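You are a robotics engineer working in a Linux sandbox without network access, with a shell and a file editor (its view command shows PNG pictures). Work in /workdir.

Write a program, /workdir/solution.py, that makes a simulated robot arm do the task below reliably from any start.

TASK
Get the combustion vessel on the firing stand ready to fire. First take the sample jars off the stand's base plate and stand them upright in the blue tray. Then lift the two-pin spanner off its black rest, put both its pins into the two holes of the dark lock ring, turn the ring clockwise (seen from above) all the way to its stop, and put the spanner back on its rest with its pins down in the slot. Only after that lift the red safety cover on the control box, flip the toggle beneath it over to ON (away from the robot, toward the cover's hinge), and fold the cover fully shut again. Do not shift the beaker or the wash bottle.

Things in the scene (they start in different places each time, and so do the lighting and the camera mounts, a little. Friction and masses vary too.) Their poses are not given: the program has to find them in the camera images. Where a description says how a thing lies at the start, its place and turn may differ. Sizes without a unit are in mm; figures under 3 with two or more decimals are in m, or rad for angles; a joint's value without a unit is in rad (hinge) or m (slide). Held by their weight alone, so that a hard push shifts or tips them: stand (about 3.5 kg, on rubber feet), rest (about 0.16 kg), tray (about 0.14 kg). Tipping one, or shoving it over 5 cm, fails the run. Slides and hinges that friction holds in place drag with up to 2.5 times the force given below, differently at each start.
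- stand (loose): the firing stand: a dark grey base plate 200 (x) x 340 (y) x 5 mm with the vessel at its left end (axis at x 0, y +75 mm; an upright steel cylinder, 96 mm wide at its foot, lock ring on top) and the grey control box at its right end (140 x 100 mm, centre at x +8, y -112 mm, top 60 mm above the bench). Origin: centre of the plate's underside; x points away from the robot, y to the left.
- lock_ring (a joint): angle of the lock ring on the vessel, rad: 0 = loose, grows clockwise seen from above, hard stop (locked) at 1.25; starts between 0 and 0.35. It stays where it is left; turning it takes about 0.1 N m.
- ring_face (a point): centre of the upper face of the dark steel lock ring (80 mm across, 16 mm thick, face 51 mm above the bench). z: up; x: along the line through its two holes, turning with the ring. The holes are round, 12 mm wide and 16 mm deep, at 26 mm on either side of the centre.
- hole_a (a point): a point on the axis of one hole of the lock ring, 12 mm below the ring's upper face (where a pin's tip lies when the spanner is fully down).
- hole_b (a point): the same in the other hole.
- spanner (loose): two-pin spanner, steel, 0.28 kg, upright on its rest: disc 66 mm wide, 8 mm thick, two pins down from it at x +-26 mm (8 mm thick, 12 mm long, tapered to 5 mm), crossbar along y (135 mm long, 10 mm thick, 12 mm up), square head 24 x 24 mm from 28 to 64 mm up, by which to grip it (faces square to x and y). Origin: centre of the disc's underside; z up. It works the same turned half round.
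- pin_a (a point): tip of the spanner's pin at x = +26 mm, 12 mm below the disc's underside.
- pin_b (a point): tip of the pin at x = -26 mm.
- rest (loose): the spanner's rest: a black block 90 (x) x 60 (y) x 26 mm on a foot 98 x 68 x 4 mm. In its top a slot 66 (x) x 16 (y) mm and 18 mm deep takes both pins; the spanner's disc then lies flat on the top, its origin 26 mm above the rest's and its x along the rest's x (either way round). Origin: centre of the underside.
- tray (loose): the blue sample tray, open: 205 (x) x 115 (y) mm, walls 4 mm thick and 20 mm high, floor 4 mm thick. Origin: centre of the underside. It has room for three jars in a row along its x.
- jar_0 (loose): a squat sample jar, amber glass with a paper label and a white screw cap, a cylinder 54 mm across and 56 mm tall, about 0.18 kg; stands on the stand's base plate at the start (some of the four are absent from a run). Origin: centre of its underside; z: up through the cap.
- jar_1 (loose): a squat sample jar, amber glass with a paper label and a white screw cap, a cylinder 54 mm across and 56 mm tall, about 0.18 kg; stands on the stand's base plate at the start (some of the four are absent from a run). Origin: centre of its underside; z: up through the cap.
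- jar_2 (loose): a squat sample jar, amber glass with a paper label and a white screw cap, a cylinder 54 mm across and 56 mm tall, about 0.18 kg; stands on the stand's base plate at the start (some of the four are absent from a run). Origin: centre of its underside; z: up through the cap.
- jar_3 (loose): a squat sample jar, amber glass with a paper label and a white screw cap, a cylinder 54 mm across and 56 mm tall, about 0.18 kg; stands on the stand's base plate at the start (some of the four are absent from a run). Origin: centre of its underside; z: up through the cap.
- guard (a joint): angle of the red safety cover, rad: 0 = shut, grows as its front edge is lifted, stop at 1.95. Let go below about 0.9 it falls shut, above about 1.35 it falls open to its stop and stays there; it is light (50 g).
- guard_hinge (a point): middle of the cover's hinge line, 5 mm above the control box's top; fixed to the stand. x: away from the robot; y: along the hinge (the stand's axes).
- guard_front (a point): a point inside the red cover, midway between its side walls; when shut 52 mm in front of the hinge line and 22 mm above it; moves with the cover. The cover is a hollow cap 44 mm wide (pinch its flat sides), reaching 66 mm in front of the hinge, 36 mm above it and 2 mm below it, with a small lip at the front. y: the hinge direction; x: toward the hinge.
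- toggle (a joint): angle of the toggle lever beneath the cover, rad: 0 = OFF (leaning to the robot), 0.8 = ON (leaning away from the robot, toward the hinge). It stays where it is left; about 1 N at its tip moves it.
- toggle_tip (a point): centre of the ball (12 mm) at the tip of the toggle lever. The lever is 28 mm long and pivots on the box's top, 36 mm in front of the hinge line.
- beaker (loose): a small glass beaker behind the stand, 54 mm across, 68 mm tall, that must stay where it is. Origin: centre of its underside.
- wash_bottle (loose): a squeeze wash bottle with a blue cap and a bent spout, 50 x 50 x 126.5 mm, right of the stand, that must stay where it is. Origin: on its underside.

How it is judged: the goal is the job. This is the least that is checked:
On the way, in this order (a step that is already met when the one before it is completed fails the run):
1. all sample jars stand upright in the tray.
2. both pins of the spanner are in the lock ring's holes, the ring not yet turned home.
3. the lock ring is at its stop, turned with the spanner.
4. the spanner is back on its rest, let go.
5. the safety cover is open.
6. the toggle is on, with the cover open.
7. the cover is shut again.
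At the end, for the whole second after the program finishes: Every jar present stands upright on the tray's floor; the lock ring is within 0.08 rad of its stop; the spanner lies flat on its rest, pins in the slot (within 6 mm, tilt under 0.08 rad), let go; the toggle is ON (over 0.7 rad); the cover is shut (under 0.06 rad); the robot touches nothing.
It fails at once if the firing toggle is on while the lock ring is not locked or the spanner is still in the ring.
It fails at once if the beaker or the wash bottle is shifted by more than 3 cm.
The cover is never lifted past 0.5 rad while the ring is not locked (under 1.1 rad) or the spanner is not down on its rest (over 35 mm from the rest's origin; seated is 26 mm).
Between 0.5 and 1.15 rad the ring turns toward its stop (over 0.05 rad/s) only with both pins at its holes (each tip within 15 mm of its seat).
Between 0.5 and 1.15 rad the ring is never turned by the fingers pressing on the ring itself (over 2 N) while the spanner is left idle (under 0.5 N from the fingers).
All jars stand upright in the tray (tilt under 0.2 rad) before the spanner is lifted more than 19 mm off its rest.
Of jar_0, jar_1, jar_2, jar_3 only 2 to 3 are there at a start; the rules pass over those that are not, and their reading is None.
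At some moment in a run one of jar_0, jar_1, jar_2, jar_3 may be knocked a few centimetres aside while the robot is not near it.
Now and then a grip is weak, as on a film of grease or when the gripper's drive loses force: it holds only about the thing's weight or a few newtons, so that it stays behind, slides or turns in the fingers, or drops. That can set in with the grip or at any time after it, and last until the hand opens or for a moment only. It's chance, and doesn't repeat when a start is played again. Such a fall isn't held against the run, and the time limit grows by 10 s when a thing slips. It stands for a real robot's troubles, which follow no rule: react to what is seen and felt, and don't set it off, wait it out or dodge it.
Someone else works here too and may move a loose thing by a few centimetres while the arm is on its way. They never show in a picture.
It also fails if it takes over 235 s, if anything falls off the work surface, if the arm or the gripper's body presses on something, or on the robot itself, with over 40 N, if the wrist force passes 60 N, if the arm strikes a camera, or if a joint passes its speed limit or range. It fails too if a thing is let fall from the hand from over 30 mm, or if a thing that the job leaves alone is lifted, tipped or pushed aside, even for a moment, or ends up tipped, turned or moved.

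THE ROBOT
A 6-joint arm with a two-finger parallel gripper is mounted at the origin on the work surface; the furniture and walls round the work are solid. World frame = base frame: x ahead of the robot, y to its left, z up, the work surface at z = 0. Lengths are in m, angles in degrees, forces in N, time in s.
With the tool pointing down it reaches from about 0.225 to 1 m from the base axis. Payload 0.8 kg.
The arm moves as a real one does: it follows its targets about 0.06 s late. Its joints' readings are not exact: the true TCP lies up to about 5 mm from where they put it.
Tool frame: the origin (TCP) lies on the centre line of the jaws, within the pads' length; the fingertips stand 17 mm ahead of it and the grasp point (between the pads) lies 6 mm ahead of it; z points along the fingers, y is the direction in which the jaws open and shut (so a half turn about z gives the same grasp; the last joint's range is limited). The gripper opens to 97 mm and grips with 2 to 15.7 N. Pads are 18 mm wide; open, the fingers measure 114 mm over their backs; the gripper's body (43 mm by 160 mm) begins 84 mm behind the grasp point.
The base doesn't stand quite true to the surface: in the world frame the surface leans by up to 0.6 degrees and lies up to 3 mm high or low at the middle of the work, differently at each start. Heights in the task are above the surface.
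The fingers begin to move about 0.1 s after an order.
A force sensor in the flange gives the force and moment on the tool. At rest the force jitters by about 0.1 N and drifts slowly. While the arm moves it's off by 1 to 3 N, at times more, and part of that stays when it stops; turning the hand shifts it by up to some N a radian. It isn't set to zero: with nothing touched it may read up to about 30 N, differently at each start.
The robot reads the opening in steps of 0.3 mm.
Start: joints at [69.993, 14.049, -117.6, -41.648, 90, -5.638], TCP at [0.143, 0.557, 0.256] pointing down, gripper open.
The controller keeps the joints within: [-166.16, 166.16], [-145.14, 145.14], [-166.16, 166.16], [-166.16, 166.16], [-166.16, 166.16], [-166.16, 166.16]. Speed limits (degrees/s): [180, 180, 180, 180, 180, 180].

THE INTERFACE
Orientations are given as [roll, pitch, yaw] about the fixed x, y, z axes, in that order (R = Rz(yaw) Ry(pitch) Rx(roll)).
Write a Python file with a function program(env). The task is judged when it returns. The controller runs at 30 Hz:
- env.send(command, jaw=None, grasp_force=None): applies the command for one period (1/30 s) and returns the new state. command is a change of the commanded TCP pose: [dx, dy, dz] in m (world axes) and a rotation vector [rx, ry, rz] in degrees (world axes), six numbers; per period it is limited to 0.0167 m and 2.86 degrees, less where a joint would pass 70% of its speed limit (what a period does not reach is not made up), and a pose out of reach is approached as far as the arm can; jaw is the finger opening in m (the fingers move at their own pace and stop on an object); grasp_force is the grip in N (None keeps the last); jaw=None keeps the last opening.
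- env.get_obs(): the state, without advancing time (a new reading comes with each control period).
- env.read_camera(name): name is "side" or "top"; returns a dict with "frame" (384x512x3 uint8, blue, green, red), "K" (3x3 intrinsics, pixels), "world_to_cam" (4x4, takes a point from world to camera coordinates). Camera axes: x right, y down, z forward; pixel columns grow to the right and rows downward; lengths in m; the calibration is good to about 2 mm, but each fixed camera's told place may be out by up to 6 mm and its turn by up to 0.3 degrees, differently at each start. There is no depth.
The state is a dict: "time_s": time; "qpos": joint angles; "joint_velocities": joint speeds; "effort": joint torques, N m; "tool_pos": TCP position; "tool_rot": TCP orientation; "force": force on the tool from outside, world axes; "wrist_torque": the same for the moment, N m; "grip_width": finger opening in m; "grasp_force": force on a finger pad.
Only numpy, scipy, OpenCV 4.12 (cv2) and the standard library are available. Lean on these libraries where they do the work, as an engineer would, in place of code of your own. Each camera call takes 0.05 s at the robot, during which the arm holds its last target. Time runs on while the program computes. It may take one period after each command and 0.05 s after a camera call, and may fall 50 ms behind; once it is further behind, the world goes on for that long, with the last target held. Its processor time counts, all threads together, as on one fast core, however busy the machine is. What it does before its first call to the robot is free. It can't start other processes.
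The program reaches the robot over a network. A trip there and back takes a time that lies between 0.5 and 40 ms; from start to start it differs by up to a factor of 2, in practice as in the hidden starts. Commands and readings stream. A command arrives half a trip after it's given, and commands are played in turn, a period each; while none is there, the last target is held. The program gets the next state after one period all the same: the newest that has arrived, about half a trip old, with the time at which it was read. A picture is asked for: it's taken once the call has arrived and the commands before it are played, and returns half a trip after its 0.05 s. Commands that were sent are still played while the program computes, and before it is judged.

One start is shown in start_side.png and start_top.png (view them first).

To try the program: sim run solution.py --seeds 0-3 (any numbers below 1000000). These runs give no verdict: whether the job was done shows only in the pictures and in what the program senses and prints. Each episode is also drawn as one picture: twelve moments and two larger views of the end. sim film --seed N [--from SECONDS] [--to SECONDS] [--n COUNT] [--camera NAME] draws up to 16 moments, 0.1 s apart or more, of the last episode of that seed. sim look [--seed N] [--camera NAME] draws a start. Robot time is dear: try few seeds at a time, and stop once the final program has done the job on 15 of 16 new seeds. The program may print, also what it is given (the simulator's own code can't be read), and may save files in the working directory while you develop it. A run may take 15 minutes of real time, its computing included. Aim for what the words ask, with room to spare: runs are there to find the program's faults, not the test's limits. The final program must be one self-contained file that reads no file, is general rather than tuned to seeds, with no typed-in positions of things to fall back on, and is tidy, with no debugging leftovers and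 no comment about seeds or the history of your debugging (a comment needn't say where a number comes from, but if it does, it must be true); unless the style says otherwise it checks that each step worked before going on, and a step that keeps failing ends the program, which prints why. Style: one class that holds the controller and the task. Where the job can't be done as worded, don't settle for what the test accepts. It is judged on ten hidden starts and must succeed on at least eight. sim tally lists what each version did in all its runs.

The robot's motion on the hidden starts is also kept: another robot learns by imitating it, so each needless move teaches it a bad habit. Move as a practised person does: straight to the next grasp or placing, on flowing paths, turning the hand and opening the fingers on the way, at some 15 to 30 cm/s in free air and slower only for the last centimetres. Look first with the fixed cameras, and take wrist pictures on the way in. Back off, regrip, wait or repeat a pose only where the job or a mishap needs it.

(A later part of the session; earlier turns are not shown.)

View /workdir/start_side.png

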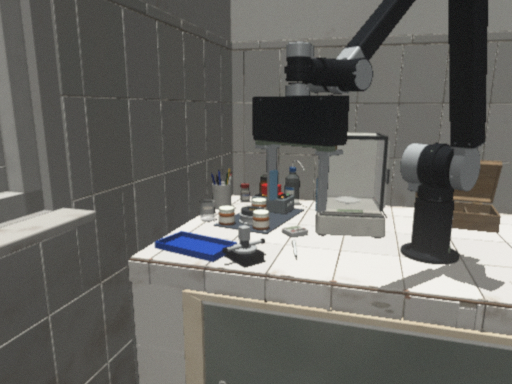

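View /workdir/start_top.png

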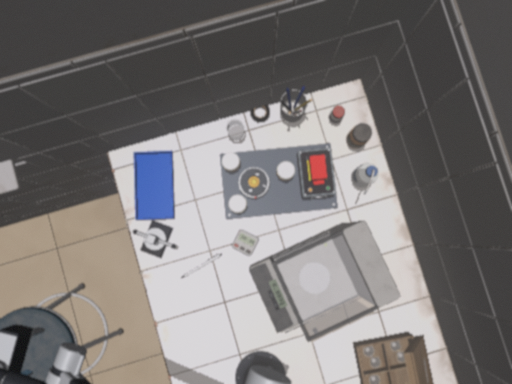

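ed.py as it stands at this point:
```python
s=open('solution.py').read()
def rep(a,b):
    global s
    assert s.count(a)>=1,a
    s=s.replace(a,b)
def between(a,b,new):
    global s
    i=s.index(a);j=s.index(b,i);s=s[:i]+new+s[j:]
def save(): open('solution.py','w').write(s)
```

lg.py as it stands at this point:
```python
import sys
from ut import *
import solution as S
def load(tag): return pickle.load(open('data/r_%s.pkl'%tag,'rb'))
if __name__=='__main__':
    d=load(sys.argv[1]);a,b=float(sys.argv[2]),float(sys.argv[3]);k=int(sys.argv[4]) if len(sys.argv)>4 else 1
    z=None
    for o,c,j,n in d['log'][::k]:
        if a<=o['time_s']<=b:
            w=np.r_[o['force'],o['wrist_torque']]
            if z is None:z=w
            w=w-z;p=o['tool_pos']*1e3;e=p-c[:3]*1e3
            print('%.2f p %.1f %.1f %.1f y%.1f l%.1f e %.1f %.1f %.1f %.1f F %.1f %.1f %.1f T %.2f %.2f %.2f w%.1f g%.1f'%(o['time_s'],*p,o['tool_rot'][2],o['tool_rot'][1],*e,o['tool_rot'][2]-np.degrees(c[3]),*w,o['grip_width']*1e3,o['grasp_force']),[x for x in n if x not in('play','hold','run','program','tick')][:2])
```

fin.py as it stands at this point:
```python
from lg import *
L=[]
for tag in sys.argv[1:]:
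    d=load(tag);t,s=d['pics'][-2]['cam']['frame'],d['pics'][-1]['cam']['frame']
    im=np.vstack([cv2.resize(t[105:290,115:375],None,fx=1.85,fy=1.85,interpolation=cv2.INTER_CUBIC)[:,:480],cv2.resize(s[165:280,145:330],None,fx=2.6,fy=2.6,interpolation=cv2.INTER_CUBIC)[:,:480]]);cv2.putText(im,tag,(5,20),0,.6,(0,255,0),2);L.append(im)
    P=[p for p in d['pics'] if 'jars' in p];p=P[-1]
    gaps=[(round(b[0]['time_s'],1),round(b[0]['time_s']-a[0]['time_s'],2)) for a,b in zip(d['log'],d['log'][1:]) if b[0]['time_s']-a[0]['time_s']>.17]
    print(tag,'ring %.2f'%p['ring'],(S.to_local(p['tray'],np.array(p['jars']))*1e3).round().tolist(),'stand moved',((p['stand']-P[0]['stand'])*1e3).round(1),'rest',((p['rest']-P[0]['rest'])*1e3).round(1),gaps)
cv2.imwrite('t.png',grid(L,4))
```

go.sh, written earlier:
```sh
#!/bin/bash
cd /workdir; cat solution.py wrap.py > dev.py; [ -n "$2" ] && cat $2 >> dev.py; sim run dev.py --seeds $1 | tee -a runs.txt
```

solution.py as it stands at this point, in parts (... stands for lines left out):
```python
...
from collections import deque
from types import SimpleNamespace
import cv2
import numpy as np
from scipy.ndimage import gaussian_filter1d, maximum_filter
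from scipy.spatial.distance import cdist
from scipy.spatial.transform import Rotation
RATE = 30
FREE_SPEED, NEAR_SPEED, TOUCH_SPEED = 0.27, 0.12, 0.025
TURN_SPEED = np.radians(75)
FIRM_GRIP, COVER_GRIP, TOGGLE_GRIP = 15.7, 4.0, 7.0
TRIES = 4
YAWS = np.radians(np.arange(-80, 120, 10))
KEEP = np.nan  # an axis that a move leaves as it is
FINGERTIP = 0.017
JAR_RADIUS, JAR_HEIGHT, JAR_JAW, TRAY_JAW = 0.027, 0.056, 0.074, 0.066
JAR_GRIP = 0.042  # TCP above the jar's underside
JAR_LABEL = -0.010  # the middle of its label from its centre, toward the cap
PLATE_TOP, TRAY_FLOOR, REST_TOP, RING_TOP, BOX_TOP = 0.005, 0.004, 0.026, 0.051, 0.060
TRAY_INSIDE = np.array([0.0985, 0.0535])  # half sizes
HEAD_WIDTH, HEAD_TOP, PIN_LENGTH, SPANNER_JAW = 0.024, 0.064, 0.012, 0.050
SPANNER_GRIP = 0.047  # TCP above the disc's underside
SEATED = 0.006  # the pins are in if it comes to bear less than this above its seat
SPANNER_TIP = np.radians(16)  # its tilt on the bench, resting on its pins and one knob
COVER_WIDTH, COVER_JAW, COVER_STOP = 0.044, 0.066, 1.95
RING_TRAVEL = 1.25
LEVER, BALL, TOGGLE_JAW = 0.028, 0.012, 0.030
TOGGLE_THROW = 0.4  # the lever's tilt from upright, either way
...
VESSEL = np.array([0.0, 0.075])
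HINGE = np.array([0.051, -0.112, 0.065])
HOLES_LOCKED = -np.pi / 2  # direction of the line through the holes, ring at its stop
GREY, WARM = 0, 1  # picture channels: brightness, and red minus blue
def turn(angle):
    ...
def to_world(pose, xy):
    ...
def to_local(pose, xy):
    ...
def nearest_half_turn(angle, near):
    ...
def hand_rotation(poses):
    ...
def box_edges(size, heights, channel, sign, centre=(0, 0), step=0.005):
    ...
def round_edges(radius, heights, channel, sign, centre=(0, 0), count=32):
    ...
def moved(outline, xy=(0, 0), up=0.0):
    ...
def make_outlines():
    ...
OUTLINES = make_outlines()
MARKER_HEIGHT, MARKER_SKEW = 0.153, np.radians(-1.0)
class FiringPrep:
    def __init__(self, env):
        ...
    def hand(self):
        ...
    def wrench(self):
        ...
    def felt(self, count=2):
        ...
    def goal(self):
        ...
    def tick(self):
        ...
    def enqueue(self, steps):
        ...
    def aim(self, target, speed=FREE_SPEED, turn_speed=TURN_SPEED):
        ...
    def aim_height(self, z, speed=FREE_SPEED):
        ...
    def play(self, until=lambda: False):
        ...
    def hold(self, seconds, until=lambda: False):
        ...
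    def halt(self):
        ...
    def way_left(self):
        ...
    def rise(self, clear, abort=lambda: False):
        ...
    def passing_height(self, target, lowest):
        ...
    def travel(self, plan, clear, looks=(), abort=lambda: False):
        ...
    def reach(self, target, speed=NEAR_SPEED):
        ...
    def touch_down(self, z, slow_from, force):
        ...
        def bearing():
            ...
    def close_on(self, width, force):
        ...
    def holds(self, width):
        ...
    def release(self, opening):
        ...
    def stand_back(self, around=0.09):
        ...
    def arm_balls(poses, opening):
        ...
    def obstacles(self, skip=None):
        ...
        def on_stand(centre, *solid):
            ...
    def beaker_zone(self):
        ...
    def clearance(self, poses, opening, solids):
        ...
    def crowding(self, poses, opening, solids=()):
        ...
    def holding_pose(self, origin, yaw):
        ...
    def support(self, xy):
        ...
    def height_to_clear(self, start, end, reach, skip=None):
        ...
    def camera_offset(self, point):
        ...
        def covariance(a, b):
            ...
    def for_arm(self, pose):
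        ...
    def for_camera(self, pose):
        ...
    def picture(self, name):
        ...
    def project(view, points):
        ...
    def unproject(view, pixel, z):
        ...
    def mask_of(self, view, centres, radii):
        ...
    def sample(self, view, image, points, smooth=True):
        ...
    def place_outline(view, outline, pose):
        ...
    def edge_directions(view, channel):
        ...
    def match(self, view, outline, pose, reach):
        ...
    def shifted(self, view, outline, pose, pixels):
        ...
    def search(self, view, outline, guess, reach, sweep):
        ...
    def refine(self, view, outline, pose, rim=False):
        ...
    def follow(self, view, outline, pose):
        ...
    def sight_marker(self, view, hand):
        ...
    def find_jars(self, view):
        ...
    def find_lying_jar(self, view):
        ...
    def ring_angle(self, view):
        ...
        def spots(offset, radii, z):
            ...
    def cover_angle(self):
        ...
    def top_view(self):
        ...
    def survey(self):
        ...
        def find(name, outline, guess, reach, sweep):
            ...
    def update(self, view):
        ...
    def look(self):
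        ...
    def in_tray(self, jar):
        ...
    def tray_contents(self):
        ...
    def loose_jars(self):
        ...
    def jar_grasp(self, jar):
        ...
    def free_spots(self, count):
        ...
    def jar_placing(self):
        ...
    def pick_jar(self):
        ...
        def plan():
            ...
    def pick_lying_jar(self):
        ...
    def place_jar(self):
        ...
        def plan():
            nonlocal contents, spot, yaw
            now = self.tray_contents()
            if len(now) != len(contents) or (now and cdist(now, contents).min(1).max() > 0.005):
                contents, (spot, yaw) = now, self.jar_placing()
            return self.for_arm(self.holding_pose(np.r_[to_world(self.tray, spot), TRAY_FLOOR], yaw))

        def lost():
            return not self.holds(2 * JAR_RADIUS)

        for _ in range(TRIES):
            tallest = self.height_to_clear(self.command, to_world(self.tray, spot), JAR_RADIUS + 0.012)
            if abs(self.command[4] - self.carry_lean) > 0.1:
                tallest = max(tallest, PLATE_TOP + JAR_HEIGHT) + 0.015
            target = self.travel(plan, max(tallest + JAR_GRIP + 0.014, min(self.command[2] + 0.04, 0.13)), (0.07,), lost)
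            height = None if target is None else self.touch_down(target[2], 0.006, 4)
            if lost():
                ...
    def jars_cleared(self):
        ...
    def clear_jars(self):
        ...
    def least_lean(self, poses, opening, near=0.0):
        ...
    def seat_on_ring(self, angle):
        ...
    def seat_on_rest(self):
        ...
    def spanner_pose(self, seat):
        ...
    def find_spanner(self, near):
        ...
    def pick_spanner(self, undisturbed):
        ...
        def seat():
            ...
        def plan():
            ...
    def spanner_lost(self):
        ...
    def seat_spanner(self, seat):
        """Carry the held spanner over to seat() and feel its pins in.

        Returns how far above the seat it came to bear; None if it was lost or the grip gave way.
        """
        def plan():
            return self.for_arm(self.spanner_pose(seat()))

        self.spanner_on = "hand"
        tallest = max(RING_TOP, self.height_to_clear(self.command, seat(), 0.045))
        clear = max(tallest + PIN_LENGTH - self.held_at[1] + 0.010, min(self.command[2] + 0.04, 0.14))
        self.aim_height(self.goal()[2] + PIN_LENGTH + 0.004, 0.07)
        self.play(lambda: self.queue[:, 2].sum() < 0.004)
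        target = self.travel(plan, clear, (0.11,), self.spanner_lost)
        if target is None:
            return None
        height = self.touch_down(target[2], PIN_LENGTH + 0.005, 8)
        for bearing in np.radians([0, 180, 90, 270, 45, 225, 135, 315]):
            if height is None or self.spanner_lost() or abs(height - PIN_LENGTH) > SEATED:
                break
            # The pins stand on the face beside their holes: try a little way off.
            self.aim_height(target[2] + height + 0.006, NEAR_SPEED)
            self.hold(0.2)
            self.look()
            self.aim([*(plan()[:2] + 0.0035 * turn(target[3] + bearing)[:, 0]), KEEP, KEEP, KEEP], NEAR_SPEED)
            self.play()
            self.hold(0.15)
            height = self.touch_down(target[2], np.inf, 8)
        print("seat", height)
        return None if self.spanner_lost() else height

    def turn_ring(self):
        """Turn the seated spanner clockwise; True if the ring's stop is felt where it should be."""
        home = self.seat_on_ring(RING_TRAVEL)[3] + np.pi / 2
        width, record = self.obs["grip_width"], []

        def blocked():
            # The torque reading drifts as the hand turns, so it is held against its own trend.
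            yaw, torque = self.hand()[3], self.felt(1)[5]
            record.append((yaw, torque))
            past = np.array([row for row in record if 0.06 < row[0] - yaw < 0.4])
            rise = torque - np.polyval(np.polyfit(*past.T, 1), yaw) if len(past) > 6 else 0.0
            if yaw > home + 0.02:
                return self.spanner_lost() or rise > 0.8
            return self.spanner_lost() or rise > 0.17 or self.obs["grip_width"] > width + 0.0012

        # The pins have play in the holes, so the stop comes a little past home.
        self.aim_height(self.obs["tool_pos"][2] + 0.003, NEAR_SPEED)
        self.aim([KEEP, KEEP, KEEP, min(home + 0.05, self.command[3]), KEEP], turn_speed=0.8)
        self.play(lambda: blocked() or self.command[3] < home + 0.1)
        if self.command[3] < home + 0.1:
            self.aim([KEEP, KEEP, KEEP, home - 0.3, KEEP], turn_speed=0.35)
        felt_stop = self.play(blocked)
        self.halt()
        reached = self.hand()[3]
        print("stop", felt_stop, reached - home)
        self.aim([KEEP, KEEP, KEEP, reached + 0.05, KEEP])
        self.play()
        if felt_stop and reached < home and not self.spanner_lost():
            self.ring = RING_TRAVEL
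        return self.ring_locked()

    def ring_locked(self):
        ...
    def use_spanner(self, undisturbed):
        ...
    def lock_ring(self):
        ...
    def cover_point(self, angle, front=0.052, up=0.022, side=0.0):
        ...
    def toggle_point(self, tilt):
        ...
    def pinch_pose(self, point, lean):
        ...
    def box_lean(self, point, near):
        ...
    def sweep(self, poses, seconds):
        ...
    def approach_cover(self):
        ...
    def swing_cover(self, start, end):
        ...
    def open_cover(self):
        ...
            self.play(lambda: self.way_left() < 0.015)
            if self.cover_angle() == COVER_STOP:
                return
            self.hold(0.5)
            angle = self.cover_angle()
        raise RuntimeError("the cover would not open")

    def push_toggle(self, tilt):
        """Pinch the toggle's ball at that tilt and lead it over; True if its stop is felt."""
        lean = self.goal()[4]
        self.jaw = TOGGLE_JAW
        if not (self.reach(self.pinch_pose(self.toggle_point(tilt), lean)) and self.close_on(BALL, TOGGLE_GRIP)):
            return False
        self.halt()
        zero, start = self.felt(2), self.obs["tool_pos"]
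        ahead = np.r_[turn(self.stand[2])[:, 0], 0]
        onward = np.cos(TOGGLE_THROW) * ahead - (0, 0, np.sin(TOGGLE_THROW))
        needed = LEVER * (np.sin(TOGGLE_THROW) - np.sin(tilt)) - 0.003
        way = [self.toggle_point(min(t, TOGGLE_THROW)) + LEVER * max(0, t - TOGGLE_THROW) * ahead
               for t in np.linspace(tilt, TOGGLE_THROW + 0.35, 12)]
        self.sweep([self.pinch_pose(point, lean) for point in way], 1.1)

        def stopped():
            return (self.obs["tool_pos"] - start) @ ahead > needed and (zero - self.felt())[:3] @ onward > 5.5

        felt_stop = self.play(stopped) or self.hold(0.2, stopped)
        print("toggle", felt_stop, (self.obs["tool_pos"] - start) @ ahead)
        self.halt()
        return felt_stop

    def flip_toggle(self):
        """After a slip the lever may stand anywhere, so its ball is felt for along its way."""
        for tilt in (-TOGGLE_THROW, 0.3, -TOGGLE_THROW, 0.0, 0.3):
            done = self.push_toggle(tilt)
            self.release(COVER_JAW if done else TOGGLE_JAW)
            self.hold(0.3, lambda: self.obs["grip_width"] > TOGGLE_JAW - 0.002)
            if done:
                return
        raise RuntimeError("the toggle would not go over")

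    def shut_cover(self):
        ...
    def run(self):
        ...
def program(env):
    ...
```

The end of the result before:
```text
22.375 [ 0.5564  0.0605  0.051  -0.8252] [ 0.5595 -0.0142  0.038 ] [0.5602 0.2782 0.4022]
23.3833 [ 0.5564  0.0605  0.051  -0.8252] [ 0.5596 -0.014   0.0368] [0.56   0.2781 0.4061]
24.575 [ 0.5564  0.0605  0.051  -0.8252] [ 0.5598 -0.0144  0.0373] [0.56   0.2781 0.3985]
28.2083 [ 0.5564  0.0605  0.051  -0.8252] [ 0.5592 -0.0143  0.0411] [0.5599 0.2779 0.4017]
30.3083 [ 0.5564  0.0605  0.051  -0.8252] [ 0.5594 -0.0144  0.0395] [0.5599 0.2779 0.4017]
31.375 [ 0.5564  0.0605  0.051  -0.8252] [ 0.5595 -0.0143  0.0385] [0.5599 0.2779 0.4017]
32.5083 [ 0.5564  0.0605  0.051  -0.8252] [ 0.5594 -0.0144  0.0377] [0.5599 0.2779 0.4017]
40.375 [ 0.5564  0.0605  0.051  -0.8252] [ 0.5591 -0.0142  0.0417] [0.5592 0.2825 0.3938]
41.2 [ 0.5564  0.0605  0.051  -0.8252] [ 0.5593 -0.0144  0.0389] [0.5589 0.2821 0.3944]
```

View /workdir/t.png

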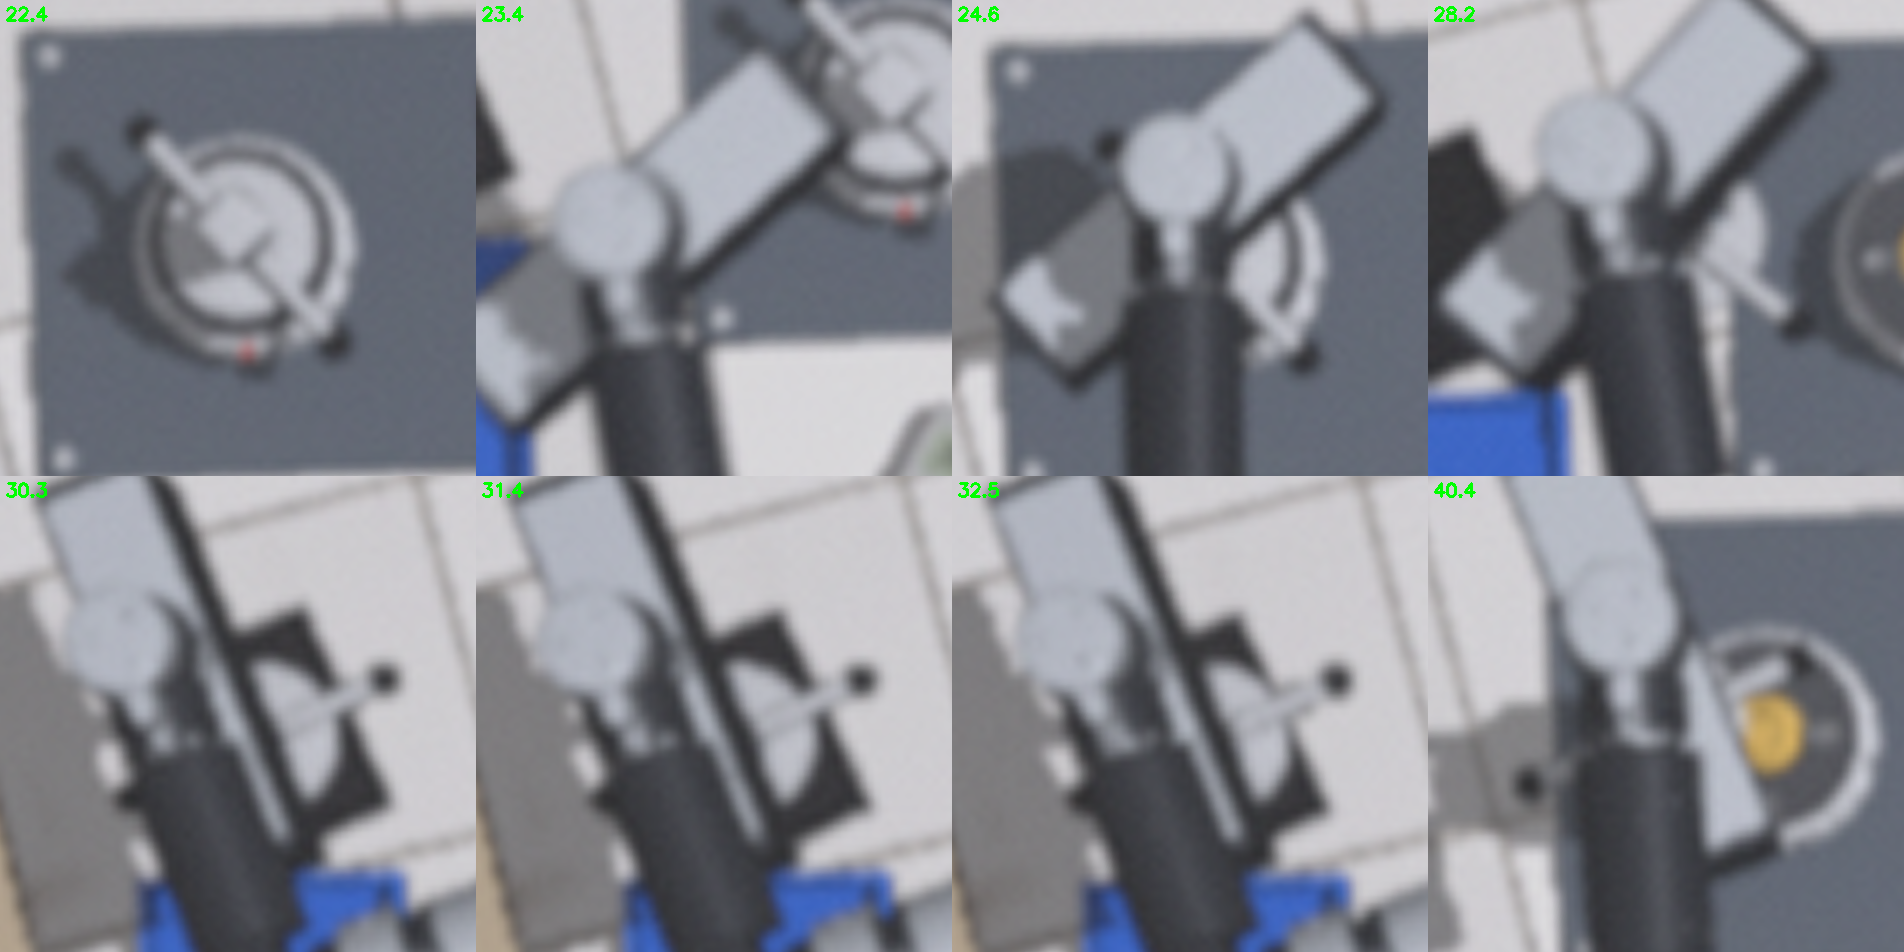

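```bash
cd /workdir && cat > e4.py <<'E'
from ed import *
between('''        self.spanner_on = "hand"
''','''    def turn_ring(self):''','''        def hop(shift=(0, 0), twist=0.0):
            self.aim_height(self.goal()[2] + PIN_LENGTH + 0.004, NEAR_SPEED)
            self.hold(0.3)
            self.look()
            pose = plan()
            self.aim([*(pose[:2] + turn(pose[3]) @ shift), KEEP, pose[3] + twist, KEEP], NEAR_SPEED)
            self.play()
            self.hold(0.15)
            return self.touch_down(pose[2], np.inf, 8)

        def too_high():
            return height is not None and not self.spanner_lost() and height > SEATED

        self.spanner_on = "hand"
        tallest = max(RING_TOP, self.height_to_clear(self.command, seat(), 0.045))
        clear = max(tallest + PIN_LENGTH - self.held_at[1] + 0.010, min(self.command[2] + 0.04, 0.14))
        self.aim_height(self.goal()[2] + PIN_LENGTH + 0.004, 0.07)
        self.play(lambda: self.queue[:, 2].sum() < 0.004)
        target = self.travel(plan, clear, (0.11,), self.spanner_lost)
        height = None if target is None else self.touch_down(target[2], PIN_LENGTH + 0.005, 8)
        if too_high():
            # It has missed, or has slid down in the fingers: standing it on its pins tells which.
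            on_pins = hop(twist=-0.6)
            if on_pins is not None and on_pins > height + SEATED:
                self.held_at[1] -= on_pins - PIN_LENGTH
            height = hop()
        for bearing in np.radians([0, 180, 90, 270, 45, 225, 135, 315]):
            if too_high():
                height = hop(shift=0.0035 * turn(bearing)[:, 0])
        print("seat", height)
        return None if self.spanner_lost() else height

''')
rep('''        felt_stop = self.play(stopped) or self.hold(0.2, stopped)
''','''        def lost():
            return self.obs["grip_width"] < BALL - 0.005

        felt_stop = (self.play(lambda: stopped() or lost()) or self.hold(0.2, stopped)) and not lost()
''')
rep('(-TOGGLE_THROW, 0.3, -TOGGLE_THROW, 0.0, 0.3)','(-TOGGLE_THROW, 0.0, -TOGGLE_THROW, 0.3, 0.0)')
save()
E
python3 e4.py; cat > i_w2.py <<'E'

_st = dict(until=0, done=set(), n={})
_seat = FiringPrep.seat_spanner
def seat_spanner(self, seat):
    k = _st['k'] = _st.get('k', 0) + 1
    a = _st['rng'].uniform(0, 6.28)
    if k == _st['which']:
        print('OFFSET', k, round(a, 1)); return _seat(self, lambda: seat() + np.r_[.006 * np.cos(a), .006 * np.sin(a), 0, 0])
    if k == 3 - _st['which']:
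        print('SLID', k); self.held_at[1] += .011
    return _seat(self, seat)
FiringPrep.seat_spanner = seat_spanner
def _inject(s, jaw, force, names):
    o = s.r.obs; t = o['time_s']
    rng = _st.setdefault('rng', np.random.default_rng(int(abs(o['force'][0]) * 1000))); _st.setdefault('which', rng.integers(1, 3))
    if t < _st['until']: return _st['w'], force
    if jaw == 0 and 'close_on' not in names:
        for key, name, lo, hi in (('tog', 'push_toggle', 3, 18),):
            if name in names and key not in _st['done']:
                k = _st['n'].setdefault(key, [rng.integers(lo, hi)]); k[0] -= 1
                if k[0] <= 0:
                    _st['done'].add(key); print('WEAK', key, round(t, 1))
                    _st['until'] = t + .5; _st['w'] = o['grip_width'] + .005
    return jaw, force
E
./go.sh 34-37 i_w2.py
```

```text
seed 34: ran (53.36 s, 0.19 s of it while the program computed)
  peaks (forces smoothed over 0.04 s; joint_speed as a share of its limit): {'wrist_N': 19.12, 'joint_speed': 0.41}
  printed:
    SLID 1
    seat 0.00017065419822652472
    stop True -0.08171685060508826
    OFFSET 2 4.5
    seat 0.0007200116745689628
    WEAK tog 42.2
    toggle False 0.028698876903383835
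    toggle False 0.02094880846687113
    toggle True 0.00044054108285435627
    log 222135774
seed 35: ran (58.05 s, 0.25 s of it while the program computed)
  peaks (forces smoothed over 0.04 s; joint_speed as a share of its limit): {'wrist_N': 14.95, 'joint_speed': 0.41}; upsets: ['tray was moved 22 mm at 1.4 s']
  printed:
    SLID 1
    seat 0.0001837946775919419
    stop True -0.0883034530801774
    OFFSET 2 1.6
    seat 0.0022224391898143098
    WEAK tog 46.6
    toggle False 0.023887450290008518
    toggle False 0.02114149117557702
    toggle True 0.007033129544116537
    log 222136377
seed 36: ran (48.05 s, 0.23 s of it while the program computed)
  peaks (forces smoothed over 0.04 s; joint_speed as a share of its limit): {'wrist_N': 13.46, 'joint_speed': 0.41}
  printed:
    SLID 1
    seat 0.00021982161981237702
    stop True -0.08830570447130892
    OFFSET 2 4.1
    seat 0.0014025053845547475
    WEAK tog 40.4
    toggle False 0.03148578397397657
    toggle True 0.015094125175261014
    log 222135952
seed 37: ran (55.43 s, 0.17 s of it while the program computed)
  peaks (forces smoothed over 0.04 s; joint_speed as a share of its limit): {'wrist_N': 17.28, 'joint_speed': 0.43}
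  printed:
    OFFSET 1 5.4
    seat 0.002052404684397352
    stop True -0.08250461551284238
    SLID 2
    seat 0.0002630582650220148
    WEAK tog 47.8
    toggle False 0.03191811792416224
    toggle True 0.014238797591985246
    log 222136467
seed 34 drawn, picture: /workdir/pics/film_58_34.png
seed 35 drawn, picture: /workdir/pics/film_58_35.png
seed 36 drawn, picture: /workdir/pics/film_58_36.png
seed 37 drawn, picture: /workdir/pics/film_58_37.png
4 run
```

```bash
cd /workdir && python3 lg.py 222135774 42.2 52 4 | cut -c1-150; python3 lg.py 222136377 48 53 4| cut -c1-150; python3 fin.py 222135774 222136377 222135952 222136467
```

```text
42.29 p 611.5 -159.6 92.0 y1.6 l12.0 e -4.3 -0.1 -1.2 -0.0 F 0.0 0.0 0.0 T 0.00 0.00 0.00 w11.1 g7.0 ['push_toggle', 'flip_toggle']
42.42 p 614.9 -160.6 94.5 y1.4 l12.0 e -5.8 -1.3 0.6 -0.2 F -3.0 -1.1 2.5 T -0.36 0.59 0.10 w14.2 g0.3 ['push_toggle', 'flip_toggle']
42.56 p 624.0 -161.4 99.2 y1.4 l11.5 e -2.6 -2.2 5.5 -0.2 F -4.0 -2.7 3.8 T -0.36 0.61 0.08 w15.9 g0.3 ['push_toggle', 'flip_toggle']
42.69 p 631.0 -160.8 97.5 y1.4 l11.5 e -1.4 -1.8 5.2 -0.1 F -2.7 -2.7 3.7 T -0.46 0.50 0.11 w15.9 g0.0 ['push_toggle', 'flip_toggle']
42.83 p 635.8 -159.6 93.8 y1.5 l11.8 e -1.8 -0.8 2.0 -0.1 F -2.7 -2.0 3.8 T -0.45 0.49 0.10 w15.9 g0.0 ['push_toggle', 'flip_toggle']
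42.96 p 640.3 -158.7 93.0 y1.6 l11.9 e -1.1 -0.1 1.1 -0.0 F -2.5 -2.0 3.7 T -0.46 0.49 0.11 w4.2 g0.0 ['push_toggle', 'flip_toggle']
43.09 p 641.3 -158.5 93.0 y1.6 l11.9 e 1.0 0.3 0.0 0.0 F -2.7 -2.1 4.4 T -0.45 0.49 0.11 w1.4 g0.0 ['release', 'flip_toggle']
43.23 p 641.3 -158.4 92.9 y1.6 l11.9 e 1.0 0.3 -0.0 0.0 F -2.8 -2.4 4.3 T -0.45 0.50 0.12 w17.6 g0.0 ['flip_toggle', 'main']
43.36 p 641.3 -158.4 92.9 y1.6 l11.9 e 1.2 0.4 -0.1 0.0 F -2.5 -2.1 4.4 T -0.46 0.50 0.11 w29.1 g0.0 ['reach', 'push_toggle']
43.49 p 639.4 -157.8 92.4 y1.6 l12.0 e 7.8 1.7 -1.0 -0.0 F -1.6 -2.9 3.3 T -0.47 0.45 0.11 w30.1 g0.0 ['reach', 'push_toggle']
43.62 p 626.8 -156.1 92.5 y1.9 l12.1 e 3.7 4.3 -1.3 0.2 F -2.5 -2.0 4.2 T -0.45 0.54 0.09 w30.1 g0.0 ['reach', 'push_toggle']
43.76 p 623.4 -157.3 94.2 y1.8 l11.9 e 0.4 3.1 0.4 0.1 F -2.2 -1.6 3.6 T -0.46 0.49 0.10 w30.1 g0.0 ['close_on', 'push_toggle']
43.95 p 623.0 -159.2 94.3 y1.7 l11.9 e 0.0 1.2 0.4 0.0 F -1.5 -2.3 2.8 T -0.49 0.36 0.11 w11.1 g7.0 ['close_on', 'push_toggle']
44.08 p 623.0 -159.3 94.3 y1.7 l11.9 e -0.7 -0.1 0.0 0.0 F -1.5 -1.4 2.6 T -0.33 0.37 0.07 w11.1 g7.0 ['push_toggle', 'flip_toggle']
44.22 p 623.0 -159.2 94.3 y1.7 l11.9 e -2.9 -0.1 0.2 0.0 F -1.2 -1.6 2.6 T -0.36 0.30 0.08 w11.1 g7.0 ['push_toggle', 'flip_toggle']
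44.35 p 623.9 -159.2 94.9 y1.6 l12.1 e -5.2 -0.2 1.2 -0.1 F -0.7 -1.9 -7.5 T -0.35 -0.30 0.09 w11.1 g7.0 ['push_toggle', 'flip_toggle']
44.48 p 628.9 -159.3 95.6 y1.5 l11.8 e -3.8 -0.4 3.1 -0.2 F -4.7 3.1 2.1 T 0.43 0.87 -0.10 w11.1 g7.0 ['push_toggle', 'flip_toggle']
44.62 p 634.8 -159.0 95.6 y1.6 l11.7 e -1.8 -0.3 3.5 -0.1 F -4.3 2.0 4.4 T 0.37 0.92 -0.10 w11.1 g7.0 ['push_toggle', 'flip_toggle']
44.75 p 638.4 -158.9 95.0 y1.6 l11.7 e -1.7 -0.3 2.9 -0.1 F -5.1 1.6 3.5 T 0.23 0.90 -0.07 w11.1 g7.0 ['push_toggle', 'flip_toggle']
44.88 p 641.6 -158.7 94.1 y1.6 l11.8 e -0.9 -0.2 2.0 -0.1 F -5.3 0.5 3.6 T 0.09 0.90 -0.03 w11.1 g7.0 ['push_toggle', 'flip_toggle']
45.02 p 643.5 -158.6 93.4 y1.6 l11.8 e -0.1 -0.1 1.3 -0.1 F -4.9 -0.5 3.3 T -0.07 0.90 0.01 w11.1 g7.0 ['push_toggle', 'flip_toggle']
45.15 p 643.9 -158.6 93.2 y1.6 l11.8 e 0.3 -0.1 1.1 -0.0 F -5.0 -0.8 3.9 T -0.11 0.94 0.01 w11.1 g7.0 ['push_toggle', 'flip_toggle']
45.28 p 643.9 -158.5 93.2 y1.7 l11.9 e -0.0 0.0 -0.0 -0.0 F -4.9 -1.2 3.8 T -0.17 0.93 0.03 w11.1 g7.0 ['release', 'flip_toggle']
45.42 p 644.4 -158.9 93.7 y1.7 l11.9 e 0.5 -0.3 0.5 -0.0 F -2.8 -2.5 4.0 T -0.47 0.50 0.12 w14.9 g0.0 ['release', 'flip_toggle']
45.55 p 645.0 -159.0 94.0 y1.7 l11.8 e 1.0 -0.5 0.9 -0.0 F -2.6 -2.1 3.8 T -0.45 0.51 0.11 w28.4 g0.0 ['flip_toggle', 'main']
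45.68 p 644.9 -159.0 94.0 y1.7 l11.8 e 7.1 -0.0 1.1 -0.0 F -2.2 -2.4 4.0 T -0.48 0.46 0.12 w29.8 g0.0 ['reach', 'push_toggle']
45.82 p 633.0 -156.4 91.1 y1.9 l11.9 e 10.9 3.6 -1.1 0.2 F -2.7 -2.8 3.2 T -0.45 0.49 0.10 w30.1 g0.0 ['reach', 'push_toggle']
45.95 p 617.2 -156.6 90.4 y1.9 l12.0 e 4.7 4.1 -1.2 0.2 F -2.6 -2.3 4.3 T -0.47 0.53 0.09 w30.1 g0.0 ['reach', 'push_toggle']
46.08 p 613.3 -158.1 91.6 y1.8 l11.9 e 1.1 2.6 -0.1 0.1 F -2.0 -2.4 3.9 T -0.47 0.48 0.10 w30.1 g0.0 ['close_on', 'push_toggle']
46.28 p 613.1 -159.6 92.1 y1.7 l11.9 e 0.8 1.1 0.4 0.0 F -1.9 -2.7 3.6 T -0.47 0.48 0.10 w8.0 g0.0 ['close_on', 'push_toggle']
46.42 p 613.1 -160.2 92.6 y1.7 l11.8 e 0.9 0.5 0.9 -0.0 F -2.1 -2.4 3.8 T -0.47 0.49 0.10 w0.3 g0.0 ['close_on', 'push_toggle']
46.55 p 612.7 -160.3 92.5 y1.7 l11.9 e 0.5 0.4 0.9 -0.0 F -1.9 -2.1 3.8 T -0.46 0.49 0.09 w0.3 g0.0 ['close_on', 'push_toggle']
46.68 p 612.3 -160.3 92.4 y1.7 l11.9 e 0.1 0.4 0.7 -0.0 F -1.6 -2.1 4.1 T -0.45 0.48 0.10 w0.3 g0.0 ['close_on', 'push_toggle']
46.82 p 612.3 -160.3 92.4 y1.7 l11.9 e 0.1 0.4 0.7 -0.0 F -1.4 -2.1 4.0 T -0.46 0.49 0.10 w0.3 g0.0 ['close_on', 'push_toggle']
46.95 p 612.3 -160.3 92.4 y1.7 l11.9 e 0.1 0.4 0.7 -0.0 F -1.6 -2.1 4.1 T -0.45 0.48 0.08 w0.3 g0.0 ['release', 'flip_toggle']
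47.08 p 612.3 -160.3 92.4 y1.7 l11.9 e 0.1 0.4 0.7 -0.0 F -1.5 -2.0 3.9 T -0.46 0.49 0.09 w8.7 g0.0 ['flip_toggle', 'main']
47.22 p 612.3 -160.3 92.4 y1.7 l11.9 e 0.1 0.4 0.8 -0.0 F -1.5 -2.1 4.0 T -0.45 0.49 0.08 w26.3 g0.0 ['flip_toggle', 'main']
47.35 p 612.3 -160.3 92.4 y1.7 l11.9 e -2.9 0.3 0.6 0.0 F -1.5 -2.0 4.0 T -0.46 0.49 0.09 w29.8 g0.0 ['reach', 'push_toggle']
47.48 p 618.3 -162.0 95.1 y1.5 l11.9 e -9.9 -1.8 2.6 -0.1 F -4.1 -2.1 3.6 T -0.47 0.53 0.11 w30.1 g0.0 ['reach', 'push_toggle']
47.62 p 630.8 -163.4 96.7 y1.4 l11.6 e -0.4 -3.3 4.1 -0.2 F -1.8 -1.9 4.3 T -0.47 0.46 0.12 w30.1 g0.0 ['close_on', 'push_toggle']
47.81 p 631.0 -161.3 94.5 y1.5 l11.8 e -0.1 -1.1 1.9 -0.1 F -2.2 -2.2 3.3 T -0.46 0.50 0.11 w18.7 g0.0 ['close_on', 'push_toggle']
47.94 p 631.2 -158.8 94.1 y1.7 l11.9 e -0.1 0.2 0.1 0.0 F -4.6 -1.5 8.7 T -0.27 1.08 0.09 w11.1 g7.0 ['push_toggle', 'flip_toggle']
48.08 p 631.2 -158.7 94.2 y1.6 l11.9 e -0.9 0.2 0.4 -0.0 F -4.3 -3.1 7.0 T -0.50 0.97 0.13 w11.1 g7.0 ['push_toggle', 'flip_toggle']
48.21 p 631.4 -158.7 94.1 y1.6 l12.1 e -2.3 0.1 0.8 -0.0 F -9.5 -2.0 10.2 T -0.34 2.00 0.09 w11.1 g7.0 ['push_toggle', 'flip_toggle']
48.34 p 631.9 -158.7 93.9 y1.6 l12.1 e 0.2 0.0 -0.1 -0.0 F -9.4 -2.4 10.1 T -0.42 1.97 0.10 w11.1 g7.0 ['release', 'flip_toggle']
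48.48 p 632.4 -158.7 94.0 y1.6 l12.0 e 0.7 0.0 0.1 -0.1 F -2.1 -2.5 4.0 T -0.47 0.50 0.11 w23.5 g0.0 ['flip_toggle', 'main']
48.61 p 632.5 -158.7 94.1 y1.6 l12.0 e -2.0 -0.0 -0.6 -0.1 F -2.4 -2.7 3.5 T -0.48 0.50 0.10 w42.9 g0.0 ['reach', 'swing_cover']
48.74 p 640.3 -157.8 97.5 y1.7 l11.9 e -8.1 0.7 -0.7 0.0 F -3.3 -1.1 3.1 T -0.47 0.53 0.11 w61.9 g0.0 ['reach', 'swing_cover']
48.88 p 657.0 -157.9 102.5 y1.7 l11.7 e -6.4 0.4 0.5 0.0 F -2.3 -1.9 3.8 T -0.47 0.50 0.12 w65.7 g0.0 ['reach', 'swing_cover']
49.01 p 671.8 -157.5 106.1 y1.7 l11.7 e -6.4 0.5 0.3 0.0 F -2.3 -3.1 2.9 T -0.46 0.51 0.11 w66.1 g0.0 ['reach', 'swing_cover']
49.14 p 686.7 -157.3 109.9 y1.7 l11.8 e -6.2 0.6 0.3 0.0 F -3.2 -2.9 4.4 T -0.46 0.49 0.11 w66.1 g0.0 ['reach', 'swing_cover']
49.27 p 698.8 -157.2 112.9 y1.7 l11.7 e 0.1 0.6 1.9 0.0 F -1.6 -2.5 3.8 T -0.46 0.46 0.11 w66.1 g0.0 ['reach', 'swing_cover']
49.41 p 699.7 -157.2 112.7 y1.7 l11.8 e 1.0 0.6 1.6 0.0 F -2.1 -2.4 4.1 T -0.46 0.49 0.10 w65.0 g0.0 ['close_on', 'swing_cover']
49.60 p 699.7 -156.4 112.5 y1.7 l11.8 e 1.0 1.4 1.5 0.1 F -2.6 -0.7 5.1 T -0.15 0.55 0.14 w44.3 g4.0 ['close_on', 'swing_cover']
49.73 p 699.6 -156.3 112.6 y1.7 l11.8 e 1.6 0.2 -1.4 0.0 F -0.0 -4.2 5.7 T -0.73 0.08 0.31 w44.3 g4.0 ['swing_cover', 'shut_cover']
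49.87 p 698.2 -156.2 113.8 y1.7 l12.0 e 5.2 0.4 -4.3 0.0 F -0.1 -5.9 2.0 T -0.93 0.14 0.26 w44.3 g4.0 ['swing_cover', 'shut_cover']
50.00 p 690.0 -156.3 118.9 y1.6 l12.2 e 5.8 0.7 -4.4 -0.0 F -2.0 -10.3 1.7 T -1.77 0.29 0.45 w44.3 g4.0 ['swing_cover', 'shut_cover']
50.13 p 678.5 -156.5 123.7 y1.7 l12.3 e 6.7 1.0 -3.8 -0.0 F -1.6 -10.2 0.6 T -1.75 0.20 0.47 w45.0 g4.0 ['swing_cover', 'shut_cover']
50.27 p 664.7 -156.9 126.7 y1.7 l12.3 e 7.8 1.1 -1.9 -0.0 F -0.4 -10.0 1.1 T -1.76 0.07 0.48 w45.0 g4.0 ['swing_cover', 'shut_cover']
50.40 p 650.0 -157.6 126.6 y1.7 l12.1 e 8.4 0.9 1.0 -0.0 F 0.6 -11.1 2.1 T -1.78 0.02 0.49 w44.6 g4.0 ['swing_cover', 'shut_cover']
50.53 p 636.2 -158.3 122.5 y1.6 l12.0 e 7.9 0.7 3.7 -0.0 F -1.1 -9.1 3.5 T -1.72 0.24 0.44 w44.3 g4.0 ['swing_cover', 'shut_cover']
50.67 p 624.7 -158.8 115.0 y1.6 l12.0 e 6.3 0.7 4.8 -0.0 F -1.6 -9.7 4.3 T -1.70 0.42 0.41 w44.3 g4.0 ['swing_cover', 'shut_cover']
50.80 p 617.5 -159.0 109.2 y1.6 l11.7 e 5.3 0.7 7.1 -0.0 F -0.1 -9.7 2.0 T -1.63 0.00 0.42 w44.3 g4.0 ['swing_cover', 'shut_cover']
50.93 p 613.6 -159.2 104.8 y1.6 l11.6 e 4.4 0.6 8.5 -0.1 F -2.4 -9.1 6.1 T -1.54 0.61 0.33 w44.3 g4.0 ['swing_cover', 'shut_cover']
51.07 p 611.1 -159.3 100.8 y1.6 l11.6 e 2.9 0.6 6.4 -0.1 F -2.7 -8.6 5.8 T -1.57 0.74 0.32 w44.3 g4.0 ['swing_cover', 'shut_cover']
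51.20 p 610.7 -158.9 100.1 y1.6 l11.6 e 2.6 0.9 5.7 -0.1 F -3.1 -4.4 5.4 T -0.83 0.80 0.12 w45.3 g1.1 ['release', 'swing_cover']
51.33 p 610.0 -157.8 98.9 y1.7 l11.7 e 1.8 2.0 2.5 0.0 F -1.7 -2.4 3.7 T -0.44 0.49 0.09 w61.2 g0.0 ['shut_cover', 'main']
51.47 p 606.8 -156.7 99.8 y1.8 l12.4 e -1.4 3.1 -15.1 0.1 F -2.1 -2.9 3.5 T -0.47 0.47 0.09 w65.7 g0.0 ['shut_cover', 'main']
51.60 p 602.9 -155.4 121.8 y1.9 l12.9 e -5.3 4.4 -19.7 0.2 F -3.4 -2.2 3.2 T -0.47 0.51 0.11 w66.1 g0.0 ['shut_cover', 'main']
51.73 p 605.6 -156.3 144.1 y1.8 l12.4 e -2.6 3.5 -5.8 0.1 F -2.4 -1.5 3.9 T -0.47 0.51 0.10 w66.1 g0.0 ['shut_cover', 'main']
48.03 p 603.6 -104.8 93.7 y-3.7 l20.1 e -0.2 1.6 0.0 0.0 F 0.0 0.0 0.0 T 0.00 0.00 0.00 w30.1 g0.0 ['close_on', 'push_toggle']
48.23 p 603.7 -104.9 94.3 y-3.7 l20.0 e -0.2 1.6 0.6 0.1 F 0.3 -0.1 -0.1 T 0.00 -0.03 0.02 w17.3 g0.0 ['close_on', 'push_toggle']
48.37 p 603.5 -106.7 94.4 y-3.7 l20.0 e -0.2 -0.0 0.0 0.1 F -0.3 -6.9 -3.3 T -1.14 -0.20 0.48 w11.1 g7.0 ['push_toggle', 'flip_toggle']
48.50 p 603.5 -106.7 94.4 y-3.7 l20.0 e -1.7 0.1 0.1 0.1 F -0.4 -6.9 -3.0 T -1.16 -0.20 0.49 w11.1 g7.0 ['push_toggle', 'flip_toggle']
48.63 p 603.6 -106.7 94.5 y-3.7 l20.0 e -4.4 0.3 0.4 0.1 F 0.0 -7.0 -5.4 T -1.17 -0.43 0.49 w11.1 g7.0 ['push_toggle', 'flip_toggle']
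48.77 p 605.6 -107.0 95.3 y-3.7 l20.0 e -5.8 0.2 2.1 0.1 F -0.2 -4.0 -6.0 T -0.68 -0.42 0.28 w10.7 g7.0 ['push_toggle', 'flip_toggle']
48.90 p 611.2 -107.5 96.0 y-3.7 l19.8 e -4.0 -0.1 3.8 0.1 F -3.4 -1.2 2.0 T -0.28 0.58 0.12 w10.7 g7.0 ['push_toggle', 'flip_toggle']
49.03 p 617.4 -108.1 95.5 y-3.8 l19.6 e -1.6 -0.4 3.3 -0.0 F -1.9 0.2 3.7 T 0.09 0.48 -0.03 w10.4 g6.7 ['push_toggle', 'flip_toggle']
49.17 p 621.4 -108.3 94.5 y-3.8 l19.7 e -0.6 -0.4 2.3 -0.0 F -1.6 -1.5 3.3 T -0.13 0.39 0.06 w9.3 g6.3 ['push_toggle', 'flip_toggle']
49.30 p 623.7 -108.4 93.7 y-3.8 l19.8 e -0.1 -0.4 1.5 -0.0 F -0.9 -2.0 2.6 T -0.30 0.30 0.12 w8.7 g5.8 ['push_toggle', 'flip_toggle']
49.43 p 624.9 -108.3 93.2 y-3.8 l19.8 e 0.2 0.0 -0.0 -0.0 F 1.4 -2.9 0.2 T -0.40 -0.25 0.14 w4.8 g1.7 ['release', 'flip_toggle']
49.57 p 624.7 -107.5 93.3 y-3.8 l19.9 e 0.0 0.9 -0.0 0.0 F 0.2 0.1 0.1 T 0.01 -0.03 -0.01 w5.2 g0.1 ['release', 'flip_toggle']
49.70 p 624.6 -107.1 93.2 y-3.7 l20.0 e 0.0 1.3 -0.0 0.0 F 0.1 -0.4 0.2 T -0.02 0.00 -0.00 w23.2 g0.0 ['flip_toggle', 'main']
49.83 p 624.6 -107.1 93.2 y-3.7 l20.0 e 1.0 1.1 0.0 0.0 F 0.1 -0.5 0.3 T -0.02 -0.00 0.00 w29.4 g0.0 ['reach', 'push_toggle']
49.97 p 622.0 -106.5 92.1 y-3.7 l19.9 e 9.7 0.8 -0.5 0.1 F 0.6 -0.9 1.1 T -0.03 -0.06 0.00 w30.1 g0.0 ['reach', 'push_toggle']
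50.10 p 605.8 -103.0 90.2 y-3.7 l20.1 e 7.6 3.2 -1.5 0.2 F -0.7 0.7 0.3 T 0.00 -0.03 0.00 w30.1 g0.0 ['reach', 'push_toggle']
50.23 p 593.8 -102.3 91.1 y-3.7 l20.1 e 1.0 3.4 -0.3 0.2 F -0.3 0.0 0.8 T -0.01 0.00 0.01 w30.1 g0.0 ['reach', 'push_toggle']
50.37 p 592.7 -103.6 91.8 y-3.8 l19.9 e -0.0 2.1 0.4 0.1 F 0.3 -0.5 0.1 T -0.02 -0.01 0.00 w29.1 g0.0 ['close_on', 'push_toggle']
50.57 p 592.5 -104.8 91.9 y-3.8 l19.9 e -0.2 0.9 0.4 0.0 F 0.4 0.1 0.6 T -0.00 -0.02 0.01 w4.2 g0.0 ['close_on', 'push_toggle']
50.70 p 592.5 -105.1 91.9 y-3.9 l19.9 e -0.2 0.6 0.5 -0.0 F 0.1 -0.0 -0.0 T 0.01 -0.01 0.00 w0.3 g0.0 ['close_on', 'push_toggle']
50.83 p 592.6 -105.2 91.9 y-3.9 l19.9 e -0.2 0.5 0.5 -0.0 F 0.6 -0.1 0.4 T 0.00 -0.02 0.00 w0.3 g0.0 ['close_on', 'push_toggle']
50.97 p 592.6 -105.2 91.9 y-3.9 l19.9 e -0.2 0.5 0.5 -0.0 F 0.2 0.1 0.2 T 0.00 -0.02 0.01 w0.3 g0.0 ['close_on', 'push_toggle']
51.10 p 592.6 -105.2 91.9 y-3.9 l19.9 e -0.2 0.5 0.5 -0.0 F 0.7 -0.0 0.2 T 0.00 -0.03 0.00 w0.3 g0.0 ['close_on', 'push_toggle']
51.23 p 592.6 -105.2 91.9 y-3.9 l19.9 e -0.2 0.5 0.5 -0.0 F 0.6 -0.0 0.4 T 0.01 -0.03 0.00 w0.3 g0.0 ['release', 'flip_toggle']
51.37 p 592.6 -105.2 91.9 y-3.9 l19.9 e -0.1 0.5 0.5 -0.0 F 0.5 -0.0 0.4 T 0.01 -0.03 -0.01 w13.1 g0.0 ['flip_toggle', 'main']
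51.50 p 592.6 -105.2 91.9 y-3.9 l19.9 e -0.2 0.5 0.5 -0.0 F 0.7 -0.1 0.2 T 0.01 -0.03 -0.01 w28.0 g0.0 ['flip_toggle', 'main']
51.63 p 593.0 -105.3 92.2 y-3.9 l19.9 e -5.7 0.8 0.4 -0.0 F -0.5 -0.3 -0.6 T 0.02 0.01 0.00 w29.8 g0.0 ['reach', 'push_toggle']
51.77 p 606.0 -108.6 97.3 y-3.9 l19.5 e -4.9 -1.8 5.0 -0.1 F 0.5 -0.9 -0.1 T -0.01 -0.01 0.00 w30.1 g0.0 ['reach', 'push_toggle']
51.90 p 613.3 -110.4 96.3 y-4.1 l19.5 e 1.3 -3.5 3.9 -0.2 F 0.5 -1.0 0.2 T -0.03 -0.01 0.01 w30.1 g0.0 ['close_on', 'push_toggle']
52.10 p 613.1 -108.4 94.7 y-3.9 l19.7 e 1.1 -1.5 2.3 -0.1 F 0.1 -0.7 0.9 T 0.09 0.03 -0.04 w12.8 g0.8 ['close_on', 'push_toggle']
52.23 p 612.9 -107.6 94.7 y-3.9 l19.9 e -0.5 0.1 0.2 -0.1 F 1.0 -2.7 -1.0 T -0.35 -0.23 0.12 w11.1 g7.0 ['push_toggle', 'flip_toggle']
52.37 p 612.8 -107.6 94.7 y-3.9 l20.0 e -1.6 0.2 0.5 -0.0 F -1.2 -1.8 0.9 T -0.26 0.19 0.10 w11.1 g7.0 ['push_toggle', 'flip_toggle']
52.50 p 614.4 -107.7 94.4 y-3.8 l20.0 e -1.8 0.2 0.7 -0.0 F -1.9 -2.8 0.9 T -0.32 0.29 0.12 w11.1 g7.0 ['push_toggle', 'flip_toggle']
52.63 p 616.5 -107.8 93.9 y-3.8 l20.0 e -1.9 0.2 0.3 -0.0 F -2.5 -2.2 -0.4 T -0.38 0.34 0.16 w11.1 g7.0 ['push_toggle', 'flip_toggle']
52.77 p 618.4 -107.9 93.4 y-3.8 l20.1 e -2.3 0.3 -0.3 -0.0 F -3.0 -2.5 -1.8 T -0.44 0.39 0.18 w11.1 g7.0 ['push_toggle', 'flip_toggle']
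52.90 p 620.1 -108.0 92.9 y-3.8 l20.2 e -2.8 0.3 -0.8 0.0 F -7.3 -3.4 -0.9 T -0.46 1.11 0.19 w11.1 g7.0 ['push_toggle', 'flip_toggle']
222135774 ring 1.25 [[66.0, -10.0], [4.0, 8.0], [-59.0, -7.0]] stand moved [-0.2 -0.2 -0.5] rest [-0.  -1.4 -4.3] []
222136377 ring 1.25 [[65.0, 11.0], [6.0, -10.0], [-63.0, -5.0]] stand moved [0.3 0.3 2. ] rest [ -0.2   2.2 -11.4] []
222135952 ring 1.25 [[-61.0, -8.0], [65.0, -9.0], [1.0, 3.0]] stand moved [ 0.2 -0.3  0. ] rest [-5.2 -1.3  5.2] []
222136467 ring 1.25 [[65.0, -9.0], [-63.0, -8.0], [3.0, 10.0]] stand moved [-0.4  0.1  0.7] rest [ 0.4  0.9 -7.3] []
```

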